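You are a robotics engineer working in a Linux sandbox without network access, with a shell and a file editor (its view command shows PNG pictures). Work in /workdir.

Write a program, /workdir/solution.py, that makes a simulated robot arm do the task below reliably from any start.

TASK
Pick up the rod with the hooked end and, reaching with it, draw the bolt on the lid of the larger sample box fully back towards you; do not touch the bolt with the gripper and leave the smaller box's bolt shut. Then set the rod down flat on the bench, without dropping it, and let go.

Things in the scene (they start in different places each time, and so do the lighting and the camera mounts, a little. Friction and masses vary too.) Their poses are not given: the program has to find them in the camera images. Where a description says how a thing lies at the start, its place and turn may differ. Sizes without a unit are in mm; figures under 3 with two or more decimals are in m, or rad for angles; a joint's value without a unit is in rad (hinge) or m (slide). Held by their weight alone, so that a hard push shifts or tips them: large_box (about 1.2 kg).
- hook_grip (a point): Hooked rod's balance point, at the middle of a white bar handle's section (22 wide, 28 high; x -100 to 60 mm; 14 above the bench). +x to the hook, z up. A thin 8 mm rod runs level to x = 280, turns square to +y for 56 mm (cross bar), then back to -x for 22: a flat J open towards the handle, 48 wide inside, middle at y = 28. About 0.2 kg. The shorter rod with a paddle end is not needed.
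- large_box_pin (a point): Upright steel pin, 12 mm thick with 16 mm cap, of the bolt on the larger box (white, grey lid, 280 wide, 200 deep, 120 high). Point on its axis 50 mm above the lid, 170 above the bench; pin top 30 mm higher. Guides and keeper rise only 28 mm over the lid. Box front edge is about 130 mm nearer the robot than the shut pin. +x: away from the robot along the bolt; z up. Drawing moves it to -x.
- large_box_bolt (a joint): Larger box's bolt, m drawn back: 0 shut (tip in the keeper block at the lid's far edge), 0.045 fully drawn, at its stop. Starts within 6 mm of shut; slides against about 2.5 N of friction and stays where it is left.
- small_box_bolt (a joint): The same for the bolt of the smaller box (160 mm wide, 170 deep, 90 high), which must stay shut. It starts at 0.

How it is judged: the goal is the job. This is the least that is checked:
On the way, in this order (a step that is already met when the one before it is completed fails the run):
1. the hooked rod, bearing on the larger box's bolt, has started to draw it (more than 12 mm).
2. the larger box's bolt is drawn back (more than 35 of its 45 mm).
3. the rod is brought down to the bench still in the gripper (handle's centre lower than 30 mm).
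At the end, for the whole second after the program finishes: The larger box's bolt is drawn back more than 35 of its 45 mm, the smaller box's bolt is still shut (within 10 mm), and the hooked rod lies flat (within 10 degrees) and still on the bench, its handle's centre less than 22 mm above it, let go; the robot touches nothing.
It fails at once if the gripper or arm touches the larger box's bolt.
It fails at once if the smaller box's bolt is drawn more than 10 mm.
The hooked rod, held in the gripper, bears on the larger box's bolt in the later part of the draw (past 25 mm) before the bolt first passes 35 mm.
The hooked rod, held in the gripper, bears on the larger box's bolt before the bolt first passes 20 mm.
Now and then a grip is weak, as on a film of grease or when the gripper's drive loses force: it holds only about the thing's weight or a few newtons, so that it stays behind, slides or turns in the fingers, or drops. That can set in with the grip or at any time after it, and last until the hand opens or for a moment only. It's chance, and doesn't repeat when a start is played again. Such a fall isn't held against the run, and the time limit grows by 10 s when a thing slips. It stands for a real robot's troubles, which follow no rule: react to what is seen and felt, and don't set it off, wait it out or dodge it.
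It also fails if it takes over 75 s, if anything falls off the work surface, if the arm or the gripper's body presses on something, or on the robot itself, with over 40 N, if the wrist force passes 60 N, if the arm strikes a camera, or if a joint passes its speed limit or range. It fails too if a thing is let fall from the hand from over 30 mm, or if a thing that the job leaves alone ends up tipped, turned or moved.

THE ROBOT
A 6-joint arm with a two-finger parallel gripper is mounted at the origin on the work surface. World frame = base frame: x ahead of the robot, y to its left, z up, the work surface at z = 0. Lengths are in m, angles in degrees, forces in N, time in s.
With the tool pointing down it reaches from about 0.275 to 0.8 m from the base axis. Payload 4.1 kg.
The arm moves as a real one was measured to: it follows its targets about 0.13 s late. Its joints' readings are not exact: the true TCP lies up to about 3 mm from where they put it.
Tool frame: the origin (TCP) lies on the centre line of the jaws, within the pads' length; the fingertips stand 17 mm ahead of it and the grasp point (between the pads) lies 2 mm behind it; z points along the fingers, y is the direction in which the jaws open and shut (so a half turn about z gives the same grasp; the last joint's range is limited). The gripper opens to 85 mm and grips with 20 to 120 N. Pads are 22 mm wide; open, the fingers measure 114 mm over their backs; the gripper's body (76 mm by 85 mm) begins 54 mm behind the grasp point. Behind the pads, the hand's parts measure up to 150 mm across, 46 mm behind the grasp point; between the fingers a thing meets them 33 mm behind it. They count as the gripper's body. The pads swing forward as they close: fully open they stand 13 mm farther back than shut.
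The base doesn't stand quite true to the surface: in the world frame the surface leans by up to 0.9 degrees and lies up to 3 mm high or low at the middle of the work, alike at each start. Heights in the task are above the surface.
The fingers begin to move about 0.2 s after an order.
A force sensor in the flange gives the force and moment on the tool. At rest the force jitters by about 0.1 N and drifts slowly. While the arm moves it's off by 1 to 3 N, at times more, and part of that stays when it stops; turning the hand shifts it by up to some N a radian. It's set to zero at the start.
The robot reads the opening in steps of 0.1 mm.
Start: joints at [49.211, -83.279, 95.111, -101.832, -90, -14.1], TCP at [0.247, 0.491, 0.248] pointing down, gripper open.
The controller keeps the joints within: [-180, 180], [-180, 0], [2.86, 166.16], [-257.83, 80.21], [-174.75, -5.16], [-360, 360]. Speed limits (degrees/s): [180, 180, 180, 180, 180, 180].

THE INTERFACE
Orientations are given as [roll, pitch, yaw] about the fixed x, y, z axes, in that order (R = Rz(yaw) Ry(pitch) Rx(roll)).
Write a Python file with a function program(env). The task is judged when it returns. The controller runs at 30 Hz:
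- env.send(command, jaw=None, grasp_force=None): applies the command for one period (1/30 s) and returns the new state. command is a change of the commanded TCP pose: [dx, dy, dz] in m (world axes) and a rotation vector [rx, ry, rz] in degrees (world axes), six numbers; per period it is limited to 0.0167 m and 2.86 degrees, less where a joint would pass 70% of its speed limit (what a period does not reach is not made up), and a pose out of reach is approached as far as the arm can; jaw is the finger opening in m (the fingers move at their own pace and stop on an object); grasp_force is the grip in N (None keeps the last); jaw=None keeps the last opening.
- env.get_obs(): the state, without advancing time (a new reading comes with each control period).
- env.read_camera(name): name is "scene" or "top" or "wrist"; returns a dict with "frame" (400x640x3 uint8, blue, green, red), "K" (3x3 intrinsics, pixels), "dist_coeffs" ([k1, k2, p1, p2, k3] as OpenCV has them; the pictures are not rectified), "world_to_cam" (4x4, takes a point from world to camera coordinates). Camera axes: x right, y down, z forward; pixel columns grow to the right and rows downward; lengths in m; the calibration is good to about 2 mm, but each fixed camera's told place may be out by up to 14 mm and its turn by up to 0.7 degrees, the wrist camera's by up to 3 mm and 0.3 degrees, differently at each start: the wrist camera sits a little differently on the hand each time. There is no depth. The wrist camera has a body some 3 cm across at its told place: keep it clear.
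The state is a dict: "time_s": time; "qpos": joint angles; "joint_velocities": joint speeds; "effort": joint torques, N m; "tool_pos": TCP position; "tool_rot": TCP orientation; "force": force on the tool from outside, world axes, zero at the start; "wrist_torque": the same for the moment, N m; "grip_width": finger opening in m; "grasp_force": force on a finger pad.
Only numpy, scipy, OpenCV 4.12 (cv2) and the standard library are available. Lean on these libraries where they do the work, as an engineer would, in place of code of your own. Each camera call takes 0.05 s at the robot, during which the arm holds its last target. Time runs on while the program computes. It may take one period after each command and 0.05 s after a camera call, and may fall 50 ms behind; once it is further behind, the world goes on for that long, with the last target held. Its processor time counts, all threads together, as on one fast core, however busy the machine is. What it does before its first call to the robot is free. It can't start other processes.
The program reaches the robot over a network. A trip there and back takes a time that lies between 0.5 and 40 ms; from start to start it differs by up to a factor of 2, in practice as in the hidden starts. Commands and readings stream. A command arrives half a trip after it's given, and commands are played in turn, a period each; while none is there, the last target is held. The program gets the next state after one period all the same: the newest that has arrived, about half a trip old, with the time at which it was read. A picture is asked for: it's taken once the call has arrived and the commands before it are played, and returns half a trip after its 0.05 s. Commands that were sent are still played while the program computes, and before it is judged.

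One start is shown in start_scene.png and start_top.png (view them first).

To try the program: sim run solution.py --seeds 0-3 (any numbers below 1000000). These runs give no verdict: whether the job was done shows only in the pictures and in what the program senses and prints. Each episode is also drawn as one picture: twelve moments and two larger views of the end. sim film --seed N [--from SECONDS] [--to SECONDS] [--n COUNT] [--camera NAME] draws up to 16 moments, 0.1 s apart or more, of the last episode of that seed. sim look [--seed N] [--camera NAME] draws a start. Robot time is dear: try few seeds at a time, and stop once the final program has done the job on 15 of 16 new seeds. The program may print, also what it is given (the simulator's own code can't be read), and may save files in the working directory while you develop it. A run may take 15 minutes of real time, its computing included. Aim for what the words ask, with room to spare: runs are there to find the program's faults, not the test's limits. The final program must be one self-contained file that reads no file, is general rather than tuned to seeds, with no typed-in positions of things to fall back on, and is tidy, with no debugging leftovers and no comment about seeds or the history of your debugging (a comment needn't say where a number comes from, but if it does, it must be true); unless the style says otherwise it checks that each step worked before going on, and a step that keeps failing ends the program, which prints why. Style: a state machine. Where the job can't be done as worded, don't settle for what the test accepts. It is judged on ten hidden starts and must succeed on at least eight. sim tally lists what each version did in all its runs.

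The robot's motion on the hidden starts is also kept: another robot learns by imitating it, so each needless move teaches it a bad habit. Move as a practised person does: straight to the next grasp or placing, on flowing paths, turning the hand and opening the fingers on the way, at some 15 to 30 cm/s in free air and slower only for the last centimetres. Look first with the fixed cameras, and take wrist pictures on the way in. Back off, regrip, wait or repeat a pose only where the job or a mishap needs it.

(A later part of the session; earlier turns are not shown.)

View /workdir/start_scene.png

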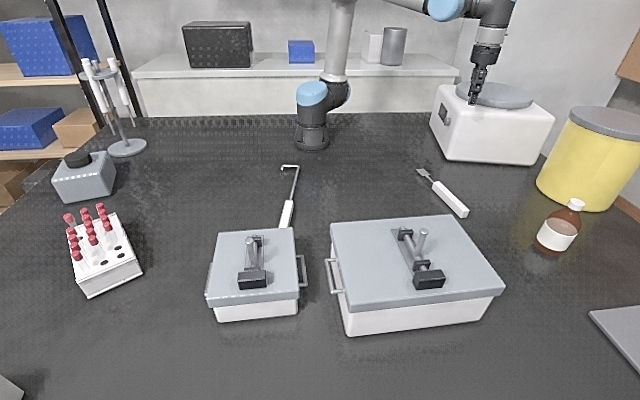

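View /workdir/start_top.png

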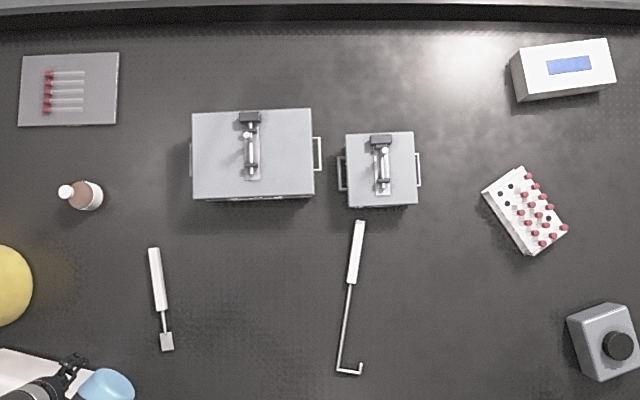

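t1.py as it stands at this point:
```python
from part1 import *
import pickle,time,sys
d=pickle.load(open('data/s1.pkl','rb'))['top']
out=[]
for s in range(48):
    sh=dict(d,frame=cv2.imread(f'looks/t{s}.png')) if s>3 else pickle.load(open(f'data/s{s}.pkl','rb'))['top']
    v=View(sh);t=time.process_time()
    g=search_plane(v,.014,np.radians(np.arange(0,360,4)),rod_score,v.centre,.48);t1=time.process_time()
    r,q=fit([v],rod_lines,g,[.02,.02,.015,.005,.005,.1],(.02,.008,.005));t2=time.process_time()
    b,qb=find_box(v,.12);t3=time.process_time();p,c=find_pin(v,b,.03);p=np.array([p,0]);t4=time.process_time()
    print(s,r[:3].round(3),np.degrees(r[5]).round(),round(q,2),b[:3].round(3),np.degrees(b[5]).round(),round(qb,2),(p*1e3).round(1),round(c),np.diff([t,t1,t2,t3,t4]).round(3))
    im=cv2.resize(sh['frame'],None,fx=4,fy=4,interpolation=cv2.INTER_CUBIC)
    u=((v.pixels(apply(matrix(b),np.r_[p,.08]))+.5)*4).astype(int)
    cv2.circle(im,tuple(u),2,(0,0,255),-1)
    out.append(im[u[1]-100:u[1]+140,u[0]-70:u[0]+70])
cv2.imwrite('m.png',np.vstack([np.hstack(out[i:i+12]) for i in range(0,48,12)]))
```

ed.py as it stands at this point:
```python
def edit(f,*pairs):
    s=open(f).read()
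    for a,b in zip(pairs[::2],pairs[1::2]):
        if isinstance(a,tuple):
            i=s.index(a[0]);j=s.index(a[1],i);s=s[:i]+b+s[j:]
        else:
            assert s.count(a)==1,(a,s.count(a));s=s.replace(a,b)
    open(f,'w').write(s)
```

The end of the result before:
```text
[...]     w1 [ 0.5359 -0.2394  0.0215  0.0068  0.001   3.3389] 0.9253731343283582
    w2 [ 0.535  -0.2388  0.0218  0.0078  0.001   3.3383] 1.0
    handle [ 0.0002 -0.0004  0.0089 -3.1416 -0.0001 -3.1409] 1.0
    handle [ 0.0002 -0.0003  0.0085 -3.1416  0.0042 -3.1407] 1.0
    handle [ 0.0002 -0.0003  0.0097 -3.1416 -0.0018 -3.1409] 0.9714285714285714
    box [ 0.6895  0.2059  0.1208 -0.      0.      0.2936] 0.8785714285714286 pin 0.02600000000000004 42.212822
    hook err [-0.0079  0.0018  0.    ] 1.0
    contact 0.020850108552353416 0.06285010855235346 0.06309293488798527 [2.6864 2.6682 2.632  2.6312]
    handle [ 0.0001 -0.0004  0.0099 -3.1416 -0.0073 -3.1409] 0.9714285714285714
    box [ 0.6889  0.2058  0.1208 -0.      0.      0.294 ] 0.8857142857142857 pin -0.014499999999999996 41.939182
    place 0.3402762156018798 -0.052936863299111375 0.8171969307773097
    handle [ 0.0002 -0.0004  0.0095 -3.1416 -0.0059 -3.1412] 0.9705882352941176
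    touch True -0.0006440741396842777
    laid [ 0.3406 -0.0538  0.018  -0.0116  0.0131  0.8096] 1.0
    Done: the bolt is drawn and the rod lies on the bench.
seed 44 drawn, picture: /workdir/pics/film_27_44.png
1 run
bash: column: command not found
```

```bash
cd /workdir; python3 t1.py | cut -c1-88 | paste - - ; cat part1.py part2.py part3.py | grep -v '#D$' > solution.py; python3 -m pyflakes solution.py; awk 'length>99' solution.py; sed -n '/- the job/,$p' solution.py
```

```text
0 [ 0.481 -0.301  0.02 ] 170.0 1.0 [0.722 0.185 0.12 ] -12.0 1.0 [23.5  0. ] 24 [0.101 0	1 [ 0.478 -0.195  0.008] 198.0 1.0 [ 0.7   -0.148  0.12 ] 9.0 0.99 [31.  0.] 63 [0.094 0
2 [ 0.526 -0.214  0.026] 193.0 1.0 [0.718 0.175 0.12 ] -10.0 0.92 [25.  0.] 33 [0.091 0.	3 [ 0.494 -0.228  0.022] 179.0 1.0 [ 0.722 -0.159  0.12 ] 3.0 0.95 [29.5  0. ] 58 [0.096
4 [ 0.475 -0.143  0.014] 205.0 0.99 [0.695 0.234 0.12 ] -4.0 0.92 [28.  0.] 25 [0.107 0.	5 [ 0.481 -0.198  0.01 ] 200.0 0.99 [ 0.711 -0.158  0.12 ] -2.0 0.99 [25.  0.] 35 [0.099
6 [ 0.411 -0.09   0.01 ] 210.0 1.0 [0.705 0.243 0.12 ] -1.0 1.0 [28.  0.] 46 [0.098 0.00	7 [ 0.477 -0.187  0.027] 188.0 1.0 [ 0.722 -0.134  0.12 ] -0.0 1.0 [27.  0.] 71 [0.097 0
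8 [ 0.494 -0.134  0.006] 191.0 1.0 [0.706 0.229 0.12 ] 3.0 0.87 [27.5  0. ] 50 [0.09  0.	9 [ 0.481 -0.206  0.008] 191.0 0.98 [ 0.701 -0.121  0.12 ] 7.0 0.99 [28.  0.] 56 [0.094 
10 [ 0.544 -0.145 -0.012] 193.0 1.0 [0.743 0.18  0.12 ] -9.0 0.94 [20.5  0. ] 28 [0.187 	11 [ 0.448 -0.234  0.005] 165.0 0.99 [0.665 0.233 0.12 ] -4.0 0.94 [25.5  0. ] 35 [0.175
12 [ 0.483 -0.199  0.007] 177.0 0.99 [ 0.726 -0.126  0.12 ] -6.0 0.95 [23.5  0. ] 43 [0.	13 [ 0.464 -0.186 -0.002] 183.0 1.0 [ 0.695 -0.166  0.12 ] -7.0 0.97 [21.  0.] 34 [0.17 
14 [ 0.53  -0.169  0.003] 208.0 1.0 [ 0.757 -0.107  0.12 ] 5.0 0.97 [23.5  0. ] 57 [0.17	15 [ 0.531 -0.089  0.008] 197.0 1.0 [0.738 0.177 0.12 ] -5.0 0.98 [22.  0.] 65 [0.17  0.
16 [ 0.461 -0.191  0.02 ] 200.0 0.99 [ 0.726 -0.174  0.12 ] 3.0 0.84 [26.5  0. ] 43 [0.1	17 [ 0.454 -0.197  0.004] 199.0 1.0 [0.721 0.208 0.12 ] -5.0 0.97 [27.  0.] 11 [0.168 0.
18 [ 0.47  -0.15   0.002] 203.0 1.0 [ 0.708 -0.211  0.12 ] -15.0 0.87 [29.5  0. ] 50 [0.	19 [ 0.47  -0.205  0.   ] 194.0 0.99 [ 0.715 -0.084  0.12 ] -7.0 0.96 [23.  0.] 58 [0.15
20 [ 0.5   -0.152 -0.001] 179.0 1.0 [ 0.728 -0.141  0.12 ] 2.0 0.9 [25.  0.] 60 [0.153 0	21 [ 0.463 -0.125  0.016] 179.0 1.0 [0.725 0.187 0.12 ] -13.0 0.9 [26.5  0. ] 57 [0.133 
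22 [ 0.497 -0.274  0.036] 171.0 0.99 [ 0.732 -0.107  0.12 ] 11.0 0.96 [27.  0.] 65 [0.09	23 [ 0.494 -0.124 -0.01 ] 199.0 1.0 [0.722 0.251 0.12 ] -4.0 0.87 [24.  0.] 56 [0.091 0.
24 [ 0.477 -0.211  0.012] 175.0 0.99 [ 0.714 -0.206  0.12 ] -3.0 0.84 [24.  0.] 57 [0.10	25 [ 0.491 -0.063 -0.003] 209.0 1.0 [0.7   0.191 0.12 ] -4.0 0.98 [25.5  0. ] 54 [0.095 
26 [ 0.516 -0.176 -0.007] 182.0 1.0 [0.693 0.117 0.12 ] 1.0 0.92 [24.5  0. ] 51 [0.094 0	27 [ 0.52  -0.278  0.   ] 186.0 0.99 [ 0.763 -0.116  0.12 ] 1.0 0.96 [22.5  0. ] 63 [0.0
28 [ 0.489 -0.086  0.002] 171.0 1.0 [0.721 0.156 0.12 ] -13.0 0.92 [23.  0.] 68 [0.155 0	29 [ 0.475 -0.199  0.03 ] 205.0 1.0 [0.664 0.176 0.12 ] -2.0 0.84 [28.  0.] 60 [0.174 0.
30 [ 0.438 -0.19   0.027] 176.0 1.0 [0.679 0.156 0.12 ] 5.0 0.93 [26.5  0. ] 53 [0.118 0	31 [ 0.477 -0.024  0.008] 185.0 1.0 [ 0.704 -0.188  0.12 ] -9.0 0.86 [32.  0.] 42 [0.089
32 [ 0.518 -0.135  0.018] 205.0 1.0 [ 0.764 -0.077  0.12 ] -1.0 0.96 [24.5  0. ] 66 [0.0	33 [ 0.499 -0.206  0.024] 179.0 1.0 [ 0.755 -0.168  0.12 ] -2.0 0.61 [22.5  0. ] 54 [0.0
34 [ 0.504 -0.155 -0.003] 175.0 1.0 [0.653 0.168 0.12 ] -3.0 0.88 [22.  0.] 46 [0.099 0.	35 [ 0.485 -0.259  0.032] 183.0 1.0 [ 0.707 -0.177  0.12 ] 5.0 0.79 [26.  0.] 46 [0.098 
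36 [ 0.466 -0.212 -0.002] 202.0 0.99 [0.698 0.217 0.12 ] 3.0 0.98 [27.  0.] 65 [0.097 0.	37 [ 0.456 -0.242  0.027] 161.0 1.0 [ 0.691 -0.177  0.12 ] 7.0 0.95 [30.5  0. ] 22 [0.09
38 [ 0.488 -0.317  0.005] 178.0 1.0 [0.705 0.13  0.12 ] -5.0 1.0 [25.  0.] 38 [0.096 0.0	39 [ 0.51  -0.162 -0.005] 184.0 1.0 [ 0.738 -0.111  0.12 ] -1.0 0.74 [24.5  0. ] 56 [0.0
40 [ 0.404 -0.3    0.009] 165.0 0.99 [ 0.682 -0.095  0.12 ] -1.0 1.0 [25.5  0. ] 58 [0.0	41 [ 0.517 -0.068  0.029] 185.0 1.0 [0.763 0.206 0.12 ] 8.0 0.92 [26.  0.] 54 [0.091 0.0
42 [ 0.459 -0.061  0.012] 205.0 1.0 [0.727 0.159 0.12 ] -7.0 0.99 [26.  0.] 55 [0.093 0.	43 [ 0.504 -0.173  0.025] 172.0 1.0 [0.714 0.111 0.12 ] -1.0 0.99 [25.5  0. ] 21 [0.094 
44 [ 0.528 -0.227  0.008] 191.0 1.0 [0.682 0.217 0.12 ] 16.0 0.89 [24.5  0. ] 51 [0.096 	45 [ 0.506 -0.173  0.03 ] 188.0 1.0 [0.706 0.14  0.12 ] 7.0 0.7 [27.5  0. ] 69 [0.102 0.
46 [ 0.531 -0.112 -0.001] 181.0 1.0 [0.721 0.14  0.12 ] -3.0 0.91 [23.  0.] 35 [0.101 0.	47 [ 0.523 -0.138  0.021] 193.0 0.99 [0.73  0.194 0.12 ] -11.0 0.95 [26.5  0. ] 49 [0.10
# ---------------------------------------------------------------- the job

class Dropped(Exception):
    """The rod has left the fingers."""


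class Failure(Exception):
    """The job cannot go on."""


def grasp_pose(rod, distance=0.0):
    """Tool pose square to the handle, with the wrist camera over the handle's free end.
    The hand leans sideways with a rolled rod as far as its height over the bench allows."""
    lean = np.interp(rod[2], [0.03, 0.055], [0.0, 0.6])
    pose = np.r_[rod[:3], np.pi - np.clip(tilt(rod[3]), -lean, lean), -rod[4], rod[5] + np.pi]
    pose[:3] -= (GRASP_RISE + distance) * matrix(pose)[:3, 2]
    return pose


def viewing_pose(rod):
    return np.r_[rod[:2], VIEW_HEIGHT, np.pi, 0, rod[5] + np.pi]


class Job:
    def __init__(self, env):
        self.env, self.arm = env, Arm(env)
        to_camera = np.asarray(env.read_camera("wrist")["world_to_cam"])
        self.mount = np.linalg.inv(to_camera @ matrix(self.arm.measured()))
        self.correction = np.eye(4)     # of the top camera
        self.top = None                 # the picture in which the rod was found
        self.bench = None
        self.rod = None                 # its pose where it lies
        self.fallen = False             # it may lie any way
        self.box = None
        self.pin = PIN_SHUT             # its x on the lid
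        self.held = None                # the rod's frame in the tool's
        self.held_seen = None           # the same as a pose, as the wrist camera has it
        self.slip = np.zeros(6)         # how that pose has changed since the grip
        self.trouble = None

    def run(self):
        state, tries = self.survey, Counter()
        while state:
            tries[state] += 1
            if tries[state] > MAX_TRIES:
                raise Failure(f"'{state.__name__}' keeps failing: {self.trouble}")
            try:
                state = state()
            except Dropped:
                state = self.retry(self.recover, "the rod slipped out of the fingers")

    def retry(self, state, trouble):
        self.trouble = trouble
        print(f"{self.arm.state['time_s']:.1f} s: {trouble}")
        return state

    # ---- senses

    def top_view(self):
        return View(self.env.read_camera("top"), self.correction)

    def wrist_view(self):
        shot = self.env.read_camera("wrist")
        tool = np.linalg.inv(self.mount @ shot["world_to_cam"])
        return View(shot, hand=(tool, self.arm.state["grip_width"]))

    def look_at_box(self, view):
        """Update the box's pose and the pin's place on it; False if the box is not seen."""
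        height = LID_HEIGHT + (self.bench.height(self.box) if self.bench else 0.0)
        box, support = find_box(view, height, self.box)
        if support < 0.6 and self.box is not None:
            box, support = find_box(view, height)
        if support < 0.5:
            return False
        if self.box is not None:
            self.pin -= apply(np.linalg.inv(matrix(self.box)), box[:3])[0]
            self.pin = np.clip(self.pin, PIN_DRAWN, PIN_SHUT)
        self.box = box
        pin, contrast = find_pin(view, box, self.pin)
        if contrast > 4:
            self.pin = pin
        return True

    def calibrate_top(self, rod):
        """Correct the top camera so that it sees the rod where the wrist camera does."""
        level = np.array([1, 1, 1, 0, 0, 1])
        self.correction = matrix(rod * level) @ np.linalg.inv(matrix(self.rod * level))
        self.top = View(self.top.shot, self.correction)
        self.bench = Bench(self.top, rod)
        box = pose_of(self.correction @ matrix(self.box))
        ray = box[:3] - self.top.centre
        box[:3] += ray * (self.bench.height(box) + LID_HEIGHT - box[2]) / ray[2]
        self.box = box

    def look_at_handle(self, guess, spread):
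        """The held rod's pose in the tool frame, or None."""
        view = self.wrist_view()
        view = View(view.shot, np.linalg.inv(view.hand[0]), (np.eye(4), view.hand[1]))

        def attempt(start):
            pose, support = fit([view], handle_lines, start, spread, (0.010, 0.003))
            end = [line for line in handle_lines(view, matrix(pose))
                   if line.start[0] < 0 and line.start[1] != line.end[1]]
            end_seen = end and len(trace(view, matrix(pose), end, 0.001)[0]) > 1
            return pose, support if end_seen else 0.4 * support

        pose, support = attempt(guess)
        if support < 0.5:
            starts = [guess + [-slide, 0, 0, 0, pitch, 0]
                      for slide in (0, 0.02, 0.04) for pitch in (0, -0.3, -0.6, 0.3)]
            pose, support = max(map(attempt, starts), key=lambda result: round(result[1], 1))
        return pose if support > 0.4 else None

    def square_up(self):
        """True if the opening shows that the jaws lie flat on the handle's sides."""
        if self.arm.state["grip_width"] > 0.023:
            return False
        held = pose_of(self.held)
        held[3] -= tilt(held[3])
        self.held = matrix(held)
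        return True

    def grip_failing(self, slide=0.007, turn=0.09):
        """Note how the rod has moved in the fingers; True if by too much, or if the
        fingers have lost their force."""
        if self.held_seen is None:
            return True
        seen = self.look_at_handle(self.held_seen, [0.03, 1e-4, 0.02, 1e-4, 0.3, 0.001])
        change = np.zeros(6) if seen is None else seen - self.held_seen
        if np.linalg.norm(change[:3]) > 0.0025 or abs(change[4]) > 0.03:
            self.held, self.held_seen = matrix(pose_of(self.held) + change), seen
            self.slip = self.slip + change
        return (np.linalg.norm(self.slip[:3]) > slide or abs(self.slip[4]) > turn
                or self.grip_slack())

    def locate_fallen_rod(self):
        """Triangulate the rod from wrist pictures taken beside it and above it."""
        arm = self.arm
        above = viewing_pose(self.rod)
        aside = np.r_[0.11 * matrix(self.rod)[:3, 1], 0, 0, 0]
        views = []
        for pose in (max(above + aside, above - aside, key=lambda p: -abs(np.hypot(*p[:2]) - 0.4)),
                     above):
            arm.head_for(pose)
            arm.run(leave=0.1)
            views.append(self.wrist_view())

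        def best(guesses, reaches):
            spread = [0.02, 0.02, 0.02, 0.1, 0.1, 0.1]
            return max((fit(views, rod_lines, guess, spread, reaches) for guess in guesses),
                       key=lambda result: result[1])

        def rolled(roll):
            return np.r_[rod[:3], roll, rod[4:]]

        level = self.bench.height(self.rod)
        rod, support = best(propped_poses(self.top, self.rod, level), (0.02, 0.008, 0.004))
        if rod[2] > level + REST_HEIGHT + 0.003:
            rod, support = best(map(rolled, np.radians([0, -30, -60, -90, -120])), (0.008, 0.003))
        else:
            rod[2:5] = level + REST_HEIGHT, 0.0, 0.0
        # The handle looks alike after a half turn; the hook's weight puts it on the low side.
        rod[3] = tilt(rod[3]) - np.pi * (tilt(rod[3]) > 0.4)
        return rod, support

    def hook_error(self, view):
        """How far the top camera sees the held hook from where it should be. After a
        mishap this also settles which way up the rod is."""
        def look(held):
            expected = matrix(self.arm.pose) @ held
            seen, support = fit([view], wire_lines, pose_of(expected),
                                [0.008, 0.008, 0.001, 0.001, 0.001, 0.01], (0.014, 0.005))
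            return support, held, apply(matrix(seen), MOUTH) - apply(expected, MOUTH)

        looks = [look(self.held @ matrix([0, 0, 0, roll, 0, 0]))
                 for roll in ((0, np.pi) if self.trouble else (0,))]
        support, self.held, error = max(looks, key=lambda result: result[0])
        return error[:2] if support > 0.5 else np.zeros(2)

    def bolt_drawn(self):
        return self.pin < PIN_DRAWN + 0.004

    # ---- moving with the rod in hand

    def rod_frame(self):
        """The held rod's frame once the present strokes are done."""
        return matrix(self.arm.goal()) @ self.held

    def level_rod(self, x, y, height, yaw):
        """The rod as flat as an upright hand can hold it: a hook that hangs down is
        raised to the level of the handle's end."""
        roll = np.pi + pose_of(self.held)[3]
        droop = max(0.0, -WIRE[2, 1] * np.sin(roll) - 0.010)
        pitch = -droop / (WIRE[2, 0] - BUTT[0])
        return matrix([x, y, self.bench.height([x, y]) + height, roll, pitch, yaw])

    def bring_rod(self, frame, **timing):
        return self.arm.head_for(pose_of(frame @ np.linalg.inv(self.held)), **timing)

    def rod_height(self):
        middle = self.rod_frame()[:3, 3]
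        return middle[2] - self.bench.height(middle)

    def raise_rod(self, height):
        """Start lifting; returns how soon the rod is high enough to swing."""
        arm = self.arm
        rise = height - self.rod_height()
        if rise > 0.005:
            arm.shift(rise * UP, speed=0.25, ramp=0.3, delay=arm.time_left() - 0.3)
        by_boxes = apply(self.rod_frame(), MOUTH)[0] > self.box[0] - 0.2
        return arm.time_to_rise(0.02 if by_boxes else 0.09) - 0.1

    def hook_at_pin(self, height):
        frame = self.level_rod(0, 0, height, self.box[5])
        frame[:2, 3] = (apply(matrix(self.box), [self.pin, 0, 0]) - apply(frame, MOUTH))[:2]
        return frame

    def hand_empty(self):
        return self.arm.state["grip_width"] < 0.015

    def grip_slack(self):
        return self.arm.state["grasp_force"] < GRIP / 2

    def move(self, until=lambda: False, leave=0.0):
        """Arm.run, watching that the rod stays between the fingers."""
        def watch():
            if self.hand_empty():
                raise Dropped
            return until()

        return self.arm.run(watch, leave)

    def knocked(self, moment):
        return np.linalg.norm(self.arm.jolt()) > moment

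    def gap_to_bench(self):
        corners = apply(self.rod_frame(), HANDLE)
        return corners[:, 2].min() - self.bench.height(corners.mean(axis=0))

    def touch_down(self):
        """Lower the rod, the last millimetres slowly; True once it rests on the bench."""
        arm = self.arm
        self.grip_failing()
        near = arm.shift(min(0.0, 0.006 - self.gap_to_bench()) * UP, speed=0.1, ramp=0.25)
        arm.shift(-0.015 * UP, speed=0.01, ramp=0.1, delay=near - 0.15)
        felt = self.move(lambda: self.knocked(0.4), leave=arm.time_left() - near - 0.1)
        weight = arm.state["force"][2]
        felt = felt or self.move(lambda: self.knocked(0.25) or arm.state["force"][2] > weight + 6)
        arm.give_way()
        # The bench pushes a weakly held rod up between the fingers without being felt.
        return (felt or self.grip_failing()) and self.gap_to_bench() < 0.012

    def open_hand(self):
        arm = self.arm
        arm.jaw = JAW_OPEN
        arm.hold(1.0)
        arm.run(lambda: arm.state["grip_width"] > 0.040)
        arm.glide(np.zeros(3))

    # ---- states

    def survey(self):
        """Find the rod and the larger box with the top camera."""
        self.top = self.top_view()
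        if not self.look_at_box(self.top):
            return self.retry(self.survey, "the larger box is not to be seen")
        if self.bench:
            self.top.grey -= self.bench.lookalikes
        self.rod, support = find_rod(self.top)
        if support < 0.3:
            return self.retry(self.survey, "the hooked rod is not to be seen")
        return self.approach

    def approach(self):
        """Swing over the handle and start down, measuring the rod with the wrist camera."""
        arm = self.arm
        if self.fallen:
            rod, support = self.locate_fallen_rod()
        else:
            arrival = arm.head_for(viewing_pose(self.rod))
            arm.shift(-0.13 * UP, speed=0.2, delay=arrival - 0.5)
            arm.run(leave=0.6)
            view = self.wrist_view()
            guess = search_plane(view, REST_HEIGHT, [self.rod[5]], rod_score, self.rod, 0.05)
            rod, support = fit([view], rod_lines, guess, [0.02, 0.02, 0.006, 0.005, 0.005, 0.1],
                               (0.024, 0.018, 0.006, 0.003))
        if support < 0.5:
            return self.retry(self.recover, "the wrist camera does not find the rod")
        if self.bench is None:
            self.calibrate_top(rod)
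        self.rod = rod
        return self.grasp

    def grasp(self):
        """Come down on the balance point, with a last look on the way, and grip."""
        arm = self.arm
        arm.jaw = JAW_OPEN
        if np.linalg.norm((grasp_pose(self.rod) - arm.pose)[:3]) > 0.1:
            arm.head_for(grasp_pose(self.rod, 0.05), speed=0.15, ramp=0.3,
                         delay=arm.time_left() - 0.5)
        arm.run(leave=0.2)
        slant = [0.05, 0.01] if self.fallen else [0.002, 0.002]
        rod, support = fit([self.wrist_view()], rod_lines, self.rod,
                           [0.008, 0.008, 0.0005, *slant, 0.03], (0.014, 0.004))
        if support < 0.4:
            return self.retry(self.recover, "the rod is not under the hand")
        self.rod = rod
        arm.head_for(grasp_pose(rod), speed=0.12, ramp=0.25)
        if arm.run(lambda: arm.state["force"][2] > 20, leave=0.1):
            arm.give_way()
            arm.shift(0.004 * UP, ramp=0.1)
        arm.jaw, arm.grip = 0.0, GRIP
        arm.hold(1.0)
        arm.run(lambda: arm.state["grasp_force"] > GRIP / 2)
        arm.glide(np.zeros(3))
        if self.hand_empty():
            return self.retry(self.recover, "the fingers closed on nothing")
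        self.held = np.linalg.inv(matrix(arm.pose)) @ matrix(rod)
        self.held_seen, self.slip = None, np.zeros(6)
        if self.rod_height() > REST_HEIGHT + 0.01 or not self.square_up():
            return self.retrieve
        self.held_seen = self.look_at_handle(pose_of(self.held),
                                             [0.01, 0.003, 0.0003, 1e-4, 0.003, 0.015])
        if self.held_seen is None:
            return self.retry(self.recover, "the handle is not seen between the fingers")
        self.held[0, 3] = self.held_seen[0]
        return self.lift

    def lift(self):
        """Start up and see that the rod comes along."""
        arm = self.arm
        start = arm.pose[2]
        self.raise_rod(self.rod_height() + 0.04 if self.bolt_drawn() else CARRY_HEIGHT)
        arm.run(lambda: arm.pose[2] > start + 0.03 or self.grip_slack())
        if self.hand_empty() or self.grip_failing(slide=0.004, turn=0.06):
            return self.retry(self.put_back, "the grip does not hold as the rod is lifted")
        return self.lay_down if self.bolt_drawn() else self.carry

    def put_back(self):
        """Return a badly held rod to where it just lay, to take hold afresh."""
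        self.arm.brake()
        with suppress(Dropped):
            if not self.hand_empty() and not self.touch_down():
                return self.retry(self.put_back, "the rod has not reached the bench")
        self.arm.brake()
        self.open_hand()
        self.arm.head_for(grasp_pose(self.rod, 0.04), ramp=0.2)
        return self.grasp

    def retrieve(self):
        """Lift a rod that lay propped up or askew, to lay it flat and grip it properly."""
        self.arm.shift((CARRY_HEIGHT - self.rod_height()) * UP, speed=0.18)
        self.move()
        self.square_up()
        return self.lay_down

    def carry(self):
        """Swing the hook round until it is over the pin."""
        self.bring_rod(self.hook_at_pin(CARRY_HEIGHT), delay=self.raise_rod(CARRY_HEIGHT))
        if self.move(lambda: self.grip_slack() or abs(self.arm.jolt()[2]) > 0.35):
            self.arm.brake()
            state = self.lay_down if self.grip_failing() else self.carry
            return self.retry(state, "the grip slackened or the rod met something on the way")
        if self.grip_failing():
            return self.retry(self.lift_clear, "the rod moved in the fingers on the way")
        return self.hook

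    def hook(self):
        """Line hook and pin up in one top picture and lower the hook behind the pin."""
        view = self.top_view()
        self.look_at_box(view)
        error = self.hook_error(view)
        target = self.hook_at_pin(CARRY_HEIGHT)
        target[:2, 3] -= error
        aligned = self.bring_rod(target, speed=0.1, ramp=0.2)
        self.arm.shift((HOOK_HEIGHT - CARRY_HEIGHT) * UP, speed=0.12, ramp=0.25,
                       delay=aligned - 0.4)
        if self.move(lambda: self.knocked(0.3)):
            self.arm.give_way()
            state = self.lift_clear if self.grip_failing() else self.carry
            return self.retry(state, "the hook came down on something")
        return self.draw

    def draw(self):
        """Pull until the hook is felt to bear, then on by what is left of the bolt's stroke."""
        arm = self.arm
        ahead, across = matrix(self.box * [0, 0, 0, 0, 0, 1])[:3, :2].T
        start, unloaded = arm.pose[:3], np.median(arm.moments[-5:], axis=0)
        end, contact, speed, travel = 0.045, None, 0.0, 0.0
        while travel < end and not self.grip_slack():
            speed = min(speed + 0.005, DRAW_SPEED, 0.008 + 4 * (end - travel))
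            travel += speed * PERIOD
            arm.glide(-speed * ahead)
            self.move()
            pull = (unloaded - arm.moments[-4:]) @ across / SENSOR_LEVER
            if contact is None and pull[-1] > 0.8:
                contact = (start - arm.measured()[:3]) @ ahead
                end = contact + self.pin - PIN_DRAWN + 0.001
            if pull[-1] > 7 or (contact is not None and pull.max() < 0.5):
                break
        if contact is not None:
            self.pin -= travel - contact
        arm.shift(min(travel, 0.010) * ahead, ramp=0.2, delay=0.1)
        self.move()
        grip_before = self.held[0, 3]
        failing = self.grip_failing()
        self.pin = min(self.pin + grip_before - self.held[0, 3], PIN_SHUT)
        if failing:
            return self.retry(self.lift_clear, "the grip gave way during the pull")
        if contact is None:
            return self.retry(self.carry, "the hook did not meet the pin")
        return self.check_bolt

    def check_bolt(self):
        """See that the bolt has come back, rather than the box, and lift the hook off."""
        if not self.look_at_box(self.top_view()):
            return self.retry(self.check_bolt, "the larger box is not to be seen")
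        if not self.bolt_drawn():
            return self.retry(self.draw, "the bolt is not fully back")
        self.raise_rod(CARRY_HEIGHT)
        self.move(leave=0.4)
        return self.lay_down

    def lift_clear(self):
        """Raise a rod that has moved in the fingers until its hook is above the pins."""
        for _ in range(3):
            rise = CARRY_HEIGHT - apply(self.rod_frame(), WIRE)[:, 2].min()
            if rise < 0.015:
                break
            self.arm.shift(rise * UP, speed=0.15)
            self.move()
            self.grip_failing()
        return self.lay_down

    def lay_down(self):
        """Take the rod to the nearest free part of the bench and lower it until it rests."""
        arm = self.arm
        rod = pose_of(self.rod_frame())
        x, y, yaw = self.bench.place_near(rod)
        close_by = np.hypot(x - rod[0], y - rod[1]) < 0.04 and np.isclose(yaw, rod[5])
        start = 0.0 if close_by else self.raise_rod(CARRY_HEIGHT)
        height = self.rod_height()
        arrival = self.bring_rod(self.level_rod(x, y, height, yaw), delay=start)
        arm.shift((REST_HEIGHT + 0.04 - height) * UP, speed=0.25, delay=arrival - 0.45)
        self.move(leave=0.2)
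        if not self.touch_down():
            return self.retry(self.lay_down, "the rod has not reached the bench")
        return self.release

    def release(self):
        """Let go, draw the hand up and see how the rod lies."""
        was_square = self.square_up()
        laid = pose_of(self.rod_frame())
        laid[2:5] = self.bench.height(laid) + REST_HEIGHT, laid[3] - tilt(laid[3]), 0.0
        self.open_hand()
        self.arm.shift(0.07 * UP, ramp=0.3)
        self.arm.run()
        self.rod, support = fit([self.wrist_view()], rod_lines, laid,
                                [0.01, 0.01, 0.003, 0.02, 0.05, 0.05], (0.02, 0.01, 0.004))
        height = self.rod[2] - self.bench.height(self.rod)
        if support < 0.5 or abs(self.rod[4]) > 0.1 or height > REST_HEIGHT + 0.007:
            return self.retry(self.recover, "the rod does not lie flat where it was put")
        self.fallen = False
        if self.trouble:
            self.look_at_box(self.top_view())
        return None if self.bolt_drawn() and was_square else self.grasp

    def recover(self):
        """Take the empty hand out of the top camera's way, to find the rod again."""
        arm = self.arm
        arm.jaw = JAW_OPEN
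        arm.brake()
        self.fallen = self.bench is not None
        risen = arm.shift((VIEW_HEIGHT - arm.pose[2]) * UP)
        back = 0.3 * arm.pose[:2] / np.linalg.norm(arm.pose[:2])
        arm.head_for(np.r_[back, VIEW_HEIGHT, np.pi, 0, arm.pose[5]], delay=risen - 0.6)
        arm.run()
        return self.survey


def program(env):
    cv2.setNumThreads(1)
    try:
        Job(env).run()
        print("Done: the bolt is drawn and the rod lies on the bench.")
    except Failure as failure:
        print(f"Stopped: {failure}")
```

```bash
cd /workdir; python3 - <<'E'
from ed import edit
edit('part3.py',
'''        arm.run(lambda: arm.state["grasp_force"] > GRIP / 2)
        arm.glide(np.zeros(3))
''','''        arm.run(lambda: arm.state["grip_width"] < 0.034)
        arm.glide(np.zeros(3))
        arm.hold(0.25)
        arm.run(lambda: not self.grip_slack())
        arm.glide(np.zeros(3))
        arm.run()
''',
"            if not self.hand_empty() and not self.touch_down():","            if not (self.hand_empty() or self.gap_to_bench() < 0.004 or self.touch_down()):",
"        if support < 0.5:\n            return False","        if support < 0.4:\n            return False",
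("    try:\n        Job(env)","    except Failure"),'''    job = Job(env)
    try:
        job.run()
        print(f"Done: the bolt is about {1000 * (PIN_SHUT - job.pin):.0f} mm back "
              "and the rod lies on the bench.")
''')
E
cat part1.py part2.py part3.py | grep -v '#D$' > solution.py; sim run solution.py --seeds 100-107
```

```text
seed 100: ran (17.58 s, 0.08 s of it while the program computed)
  peaks (forces smoothed over 0.04 s; joint_speed as a share of its limit): {'wrist_N': 8.43, 'joint_speed': 0.34}
  printed:
    Done: the bolt is about 44 mm back and the rod lies on the bench.
seed 101: ran (16.95 s, 0.07 s of it while the program computed)
  peaks (forces smoothed over 0.04 s; joint_speed as a share of its limit): {'wrist_N': 5.94, 'joint_speed': 0.46}
  printed:
    Done: the bolt is about 45 mm back and the rod lies on the bench.
seed 102: ran (16.79 s, 0.07 s of it while the program computed)
  peaks (forces smoothed over 0.04 s; joint_speed as a share of its limit): {'wrist_N': 11.07, 'joint_speed': 0.31}
  printed:
    Done: the bolt is about 46 mm back and the rod lies on the bench.
seed 103: ran (17.17 s, 0.07 s of it while the program computed)
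  peaks (forces smoothed over 0.04 s; joint_speed as a share of its limit): {'wrist_N': 13.46, 'joint_speed': 0.44}
  printed:
    Done: the bolt is about 44 mm back and the rod lies on the bench.
seed 104: ran (16.78 s, 0.08 s of it while the program computed)
  peaks (forces smoothed over 0.04 s; joint_speed as a share of its limit): {'wrist_N': 22.32, 'joint_speed': 0.33}
  printed:
    Done: the bolt is about 44 mm back and the rod lies on the bench.
seed 105: ran (16.85 s, 0.08 s of it while the program computed)
  peaks (forces smoothed over 0.04 s; joint_speed as a share of its limit): {'wrist_N': 25.01, 'joint_speed': 0.36}
  printed:
    Done: the bolt is about 45 mm back and the rod lies on the bench.
seed 106: ran (17.97 s, 0.17 s of it while the program computed)
  peaks (forces smoothed over 0.04 s; joint_speed as a share of its limit): {'wrist_N': 15.62, 'joint_speed': 0.45}
  printed:
    Done: the bolt is about 46 mm back and the rod lies on the bench.
seed 107: ran (17.48 s, 0.08 s of it while the program computed)
  peaks (forces smoothed over 0.04 s; joint_speed as a share of its limit): {'wrist_N': 6.97, 'joint_speed': 0.57}
  printed:
    Done: the bolt is about 45 mm back and the rod lies on the bench.
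seed 100 drawn, picture: /workdir/pics/film_35_100.png
seed 101 drawn, picture: /workdir/pics/film_35_101.png
seed 102 drawn, picture: /workdir/pics/film_35_102.png
seed 103 drawn, picture: /workdir/pics/film_35_103.png
seed 104 drawn, picture: /workdir/pics/film_35_104.png
seed 105 drawn, picture: /workdir/pics/film_35_105.png
seed 106 drawn, picture: /workdir/pics/film_35_106.png
seed 107 drawn, picture: /workdir/pics/film_35_107.png
8 run
```

View /workdir/pics/film_35_105.png

```bash
cd /workdir; sim run solution.py --seeds 108-115
```

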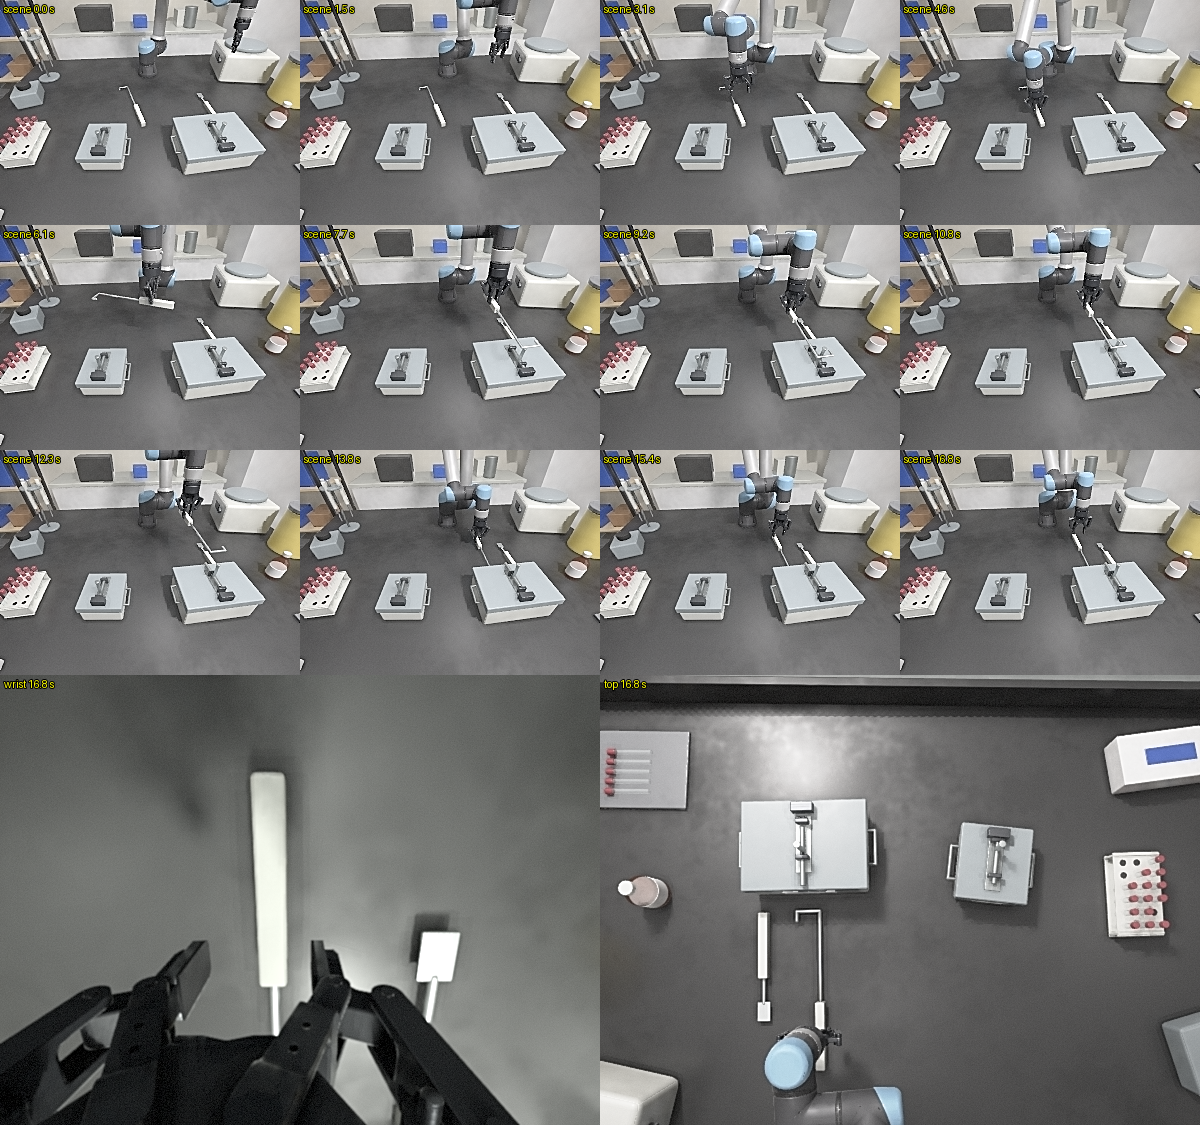

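```text
seed 108: ran (17.97 s, 0.08 s of it while the program computed)
  peaks (forces smoothed over 0.04 s; joint_speed as a share of its limit): {'wrist_N': 7.51, 'joint_speed': 0.55}
  printed:
    10.9 s: the bolt is not fully back
    Done: the bolt is about 44 mm back and the rod lies on the bench.
seed 109: ran (17.44 s, 0.07 s of it while the program computed)
  peaks (forces smoothed over 0.04 s; joint_speed as a share of its limit): {'wrist_N': 12.52, 'joint_speed': 0.45}
  printed:
    Done: the bolt is about 44 mm back and the rod lies on the bench.
seed 110: ran (17.62 s, 0.07 s of it while the program computed)
  peaks (forces smoothed over 0.04 s; joint_speed as a share of its limit): {'wrist_N': 15.09, 'joint_speed': 0.41}
  printed:
    Done: the bolt is about 44 mm back and the rod lies on the bench.
seed 111: ran (17.46 s, 0.07 s of it while the program computed)
  peaks (forces smoothed over 0.04 s; joint_speed as a share of its limit): {'wrist_N': 5.83, 'joint_speed': 0.54}
  printed:
    Done: the bolt is about 46 mm back and the rod lies on the bench.
seed 112: ran (19.49 s, 0.08 s of it while the program computed)
  peaks (forces smoothed over 0.04 s; joint_speed as a share of its limit): {'wrist_N': 24.02, 'joint_speed': 0.33}
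  printed:
    5.0 s: the grip does not hold as the rod is lifted
    Done: the bolt is about 46 mm back and the rod lies on the bench.
seed 113: ran (20.79 s, 0.08 s of it while the program computed)
  peaks (forces smoothed over 0.04 s; joint_speed as a share of its limit): {'wrist_N': 14.26, 'joint_speed': 0.54}
  printed:
    5.2 s: the grip does not hold as the rod is lifted
    Done: the bolt is about 45 mm back and the rod lies on the bench.
seed 114: ran (17.61 s, 0.07 s of it while the program computed)
  peaks (forces smoothed over 0.04 s; joint_speed as a share of its limit): {'wrist_N': 12.67, 'joint_speed': 0.46}
  printed:
    Done: the bolt is about 45 mm back and the rod lies on the bench.
seed 115: ran (17.42 s, 0.07 s of it while the program computed)
  peaks (forces smoothed over 0.04 s; joint_speed as a share of its limit): {'wrist_N': 13.74, 'joint_speed': 0.45}
  printed:
    Done: the bolt is about 44 mm back and the rod lies on the bench.
seed 108 drawn, picture: /workdir/pics/film_43_108.png
seed 109 drawn, picture: /workdir/pics/film_43_109.png
seed 110 drawn, picture: /workdir/pics/film_43_110.png
seed 111 drawn, picture: /workdir/pics/film_43_111.png
seed 112 drawn, picture: /workdir/pics/film_43_112.png
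seed 113 drawn, picture: /workdir/pics/film_43_113.png
seed 114 drawn, picture: /workdir/pics/film_43_114.png
seed 115 drawn, picture: /workdir/pics/film_43_115.png
8 run
```

```bash
cd /workdir; python3 -c "
import cv2,numpy as np,glob
o=[]
for s in range(100,116):
    im=cv2.imread(glob.glob(f'pics/film_*_{s}.png')[0])[745:1125,660:1140].copy();cv2.putText(im,str(s),(5,25),0,.8,(0,255,255),2);o.append(im)
cv2.imwrite('m.png',np.vstack([np.hstack(o[i:i+4]) for i in range(0,16,4)]))"; sim film --seed 108 --from 8.6 --to 12.4 --n 16 --camera top; sim tally | tail -5; grep -nE '#D|seed|open\(' solution.py
```

View /workdir/m.png

```text
picture: /workdir/pics/part_1_108.png
version 13, devf.py: 1 runs, on seeds 11; peak wrist force 8 N, highest fall 8 mm, largest shift of a thing to be left alone 0 mm
version 14, devf.py: 1 runs, on seeds 13; peak wrist force 16 N, highest fall 89 mm, largest shift of a thing to be left alone 0 mm
version 15, dev.py: 2 runs, on seeds 17,44; peak wrist force 21 N, highest fall 0 mm, largest shift of a thing to be left alone 0 mm
version 16, dev.py: 1 runs, on seeds 44; peak wrist force 19 N, highest fall 0 mm, largest shift of a thing to be left alone 0 mm
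version 17, solution.py as it stands: 16 runs, on seeds 100-115; peak wrist force 25 N, highest fall 5 mm, largest shift of a thing to be left alone 0 mm
```

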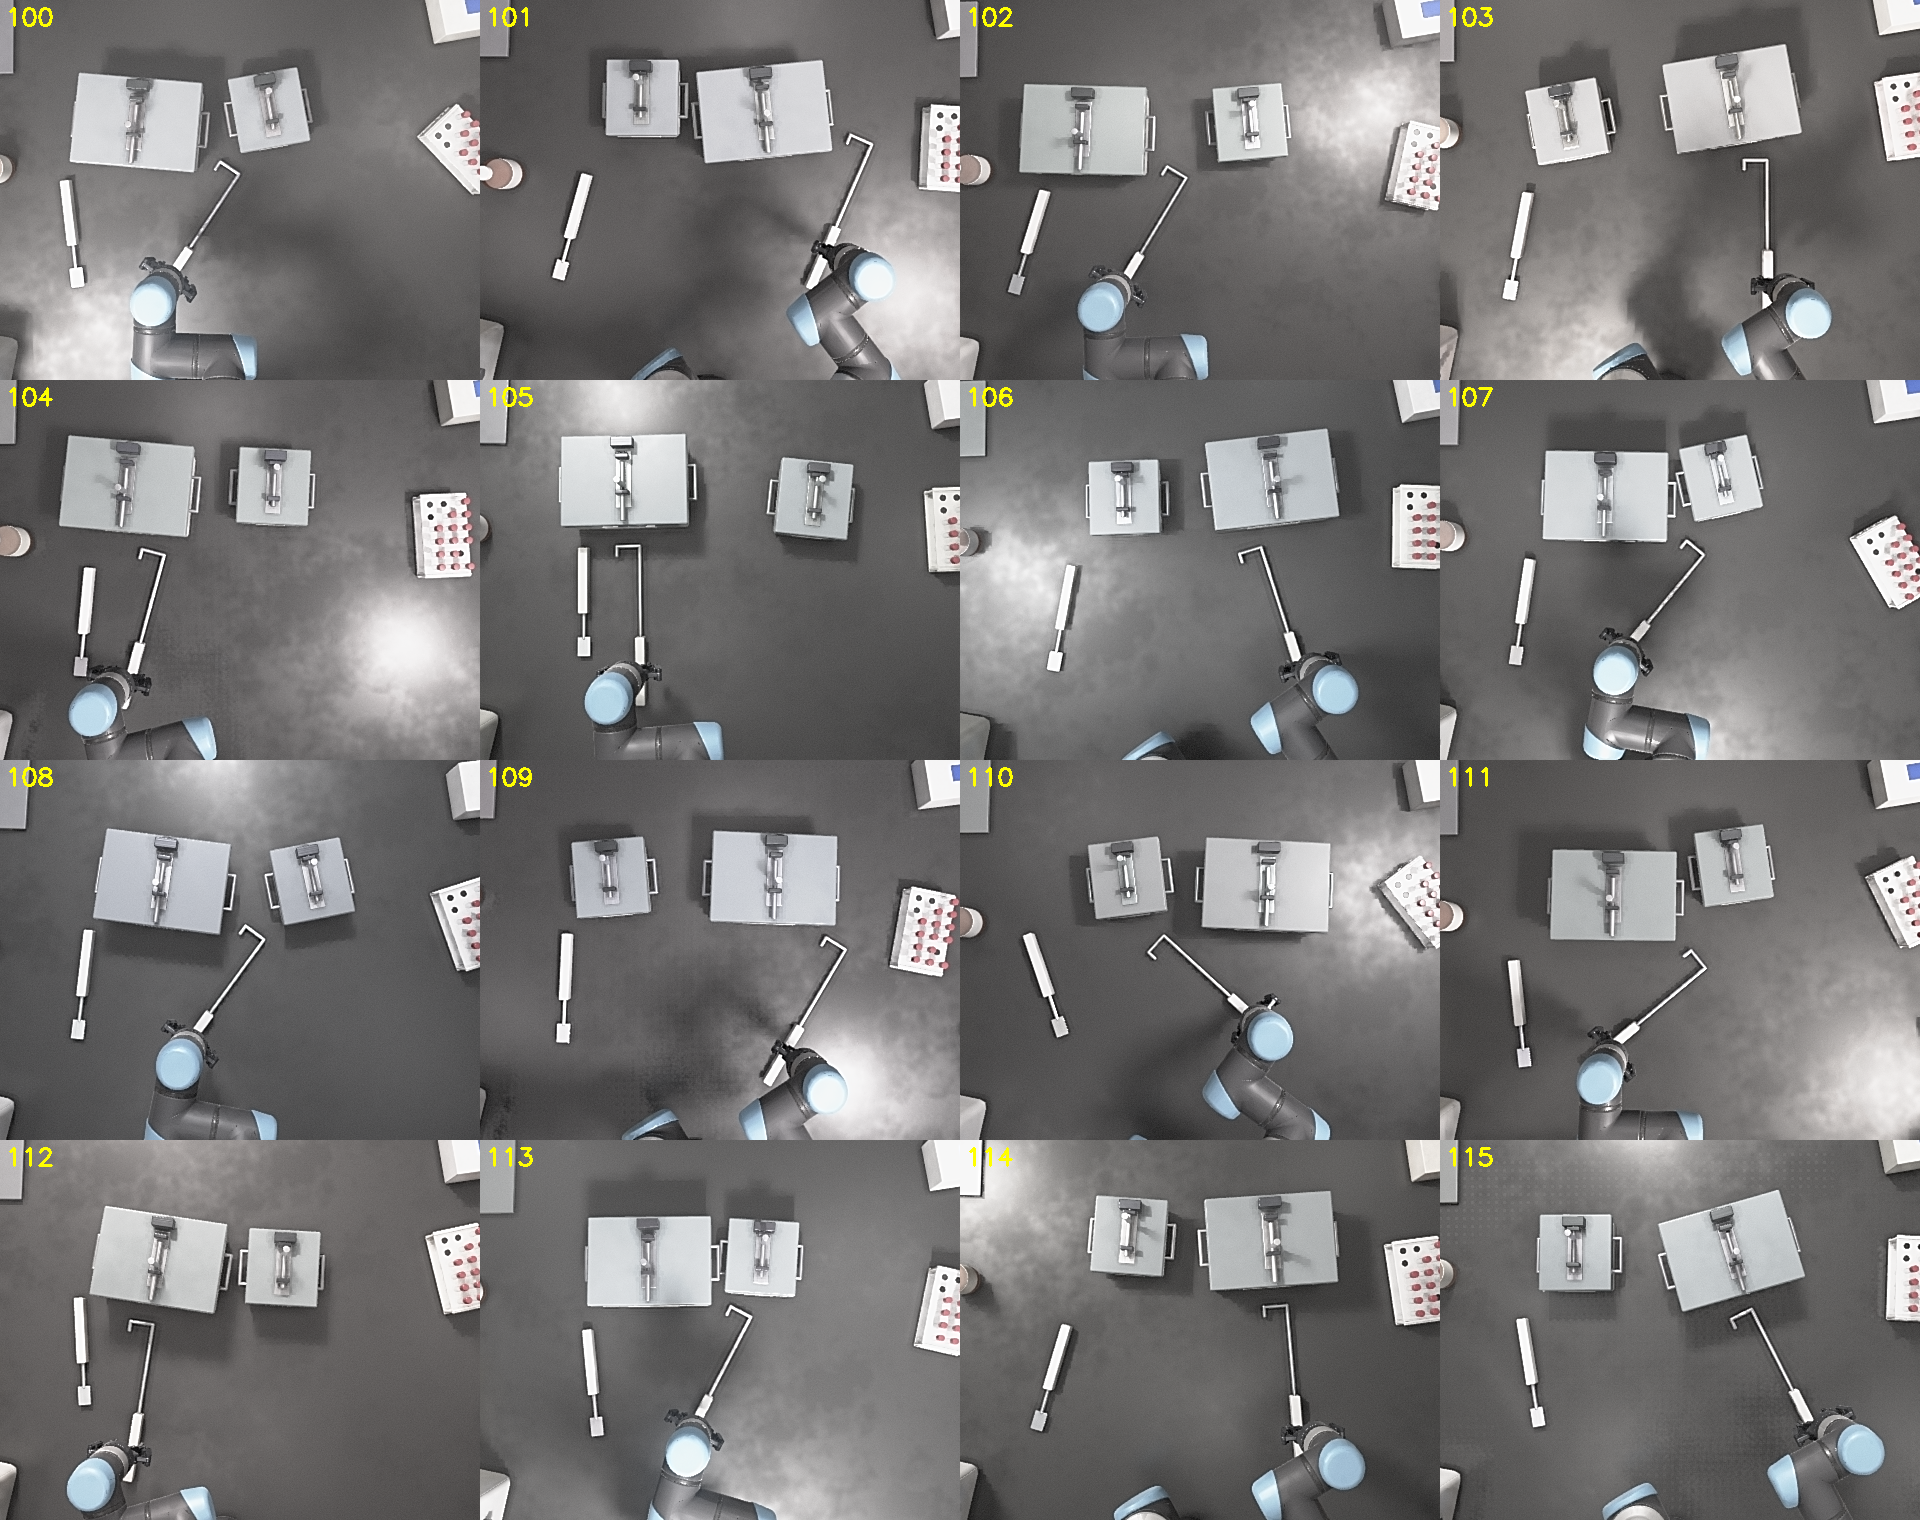

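View /workdir/pics/part_1_108.png

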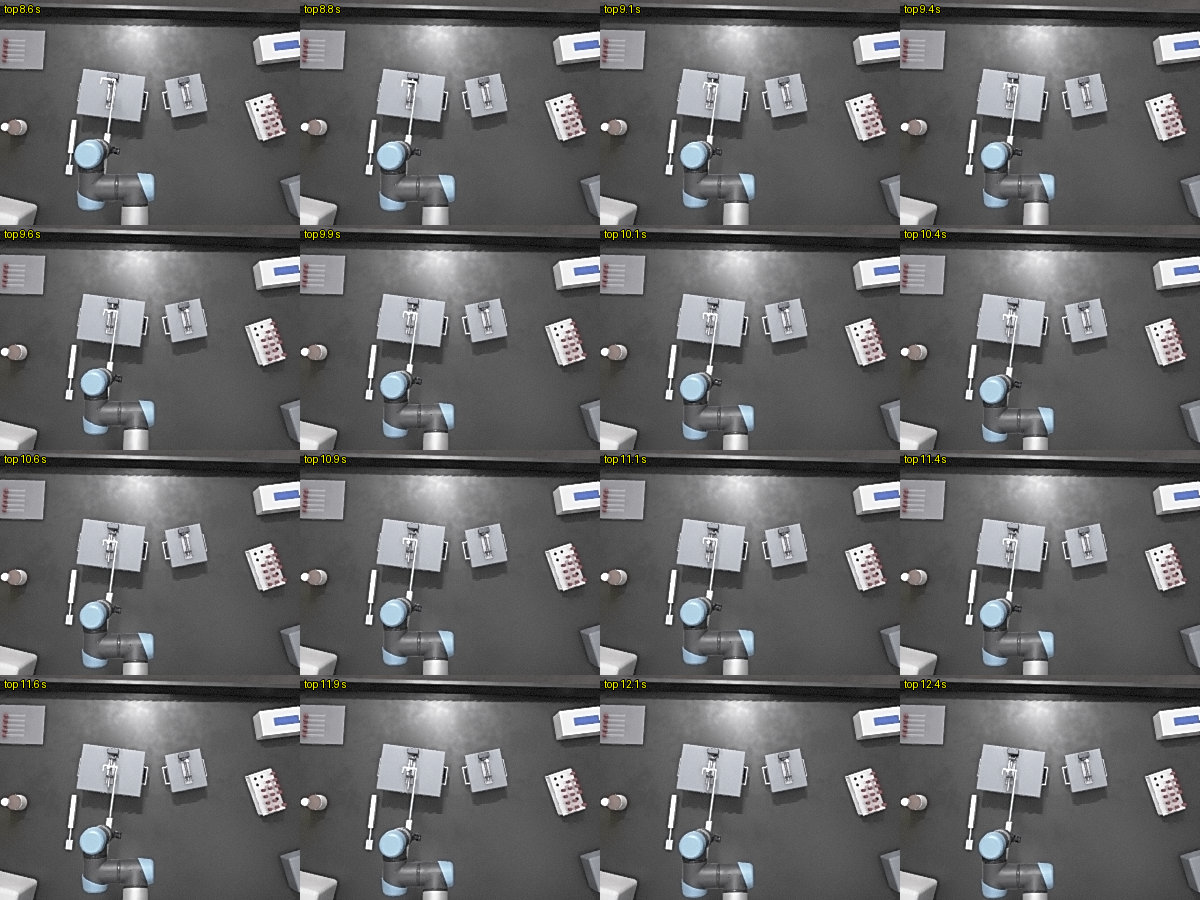

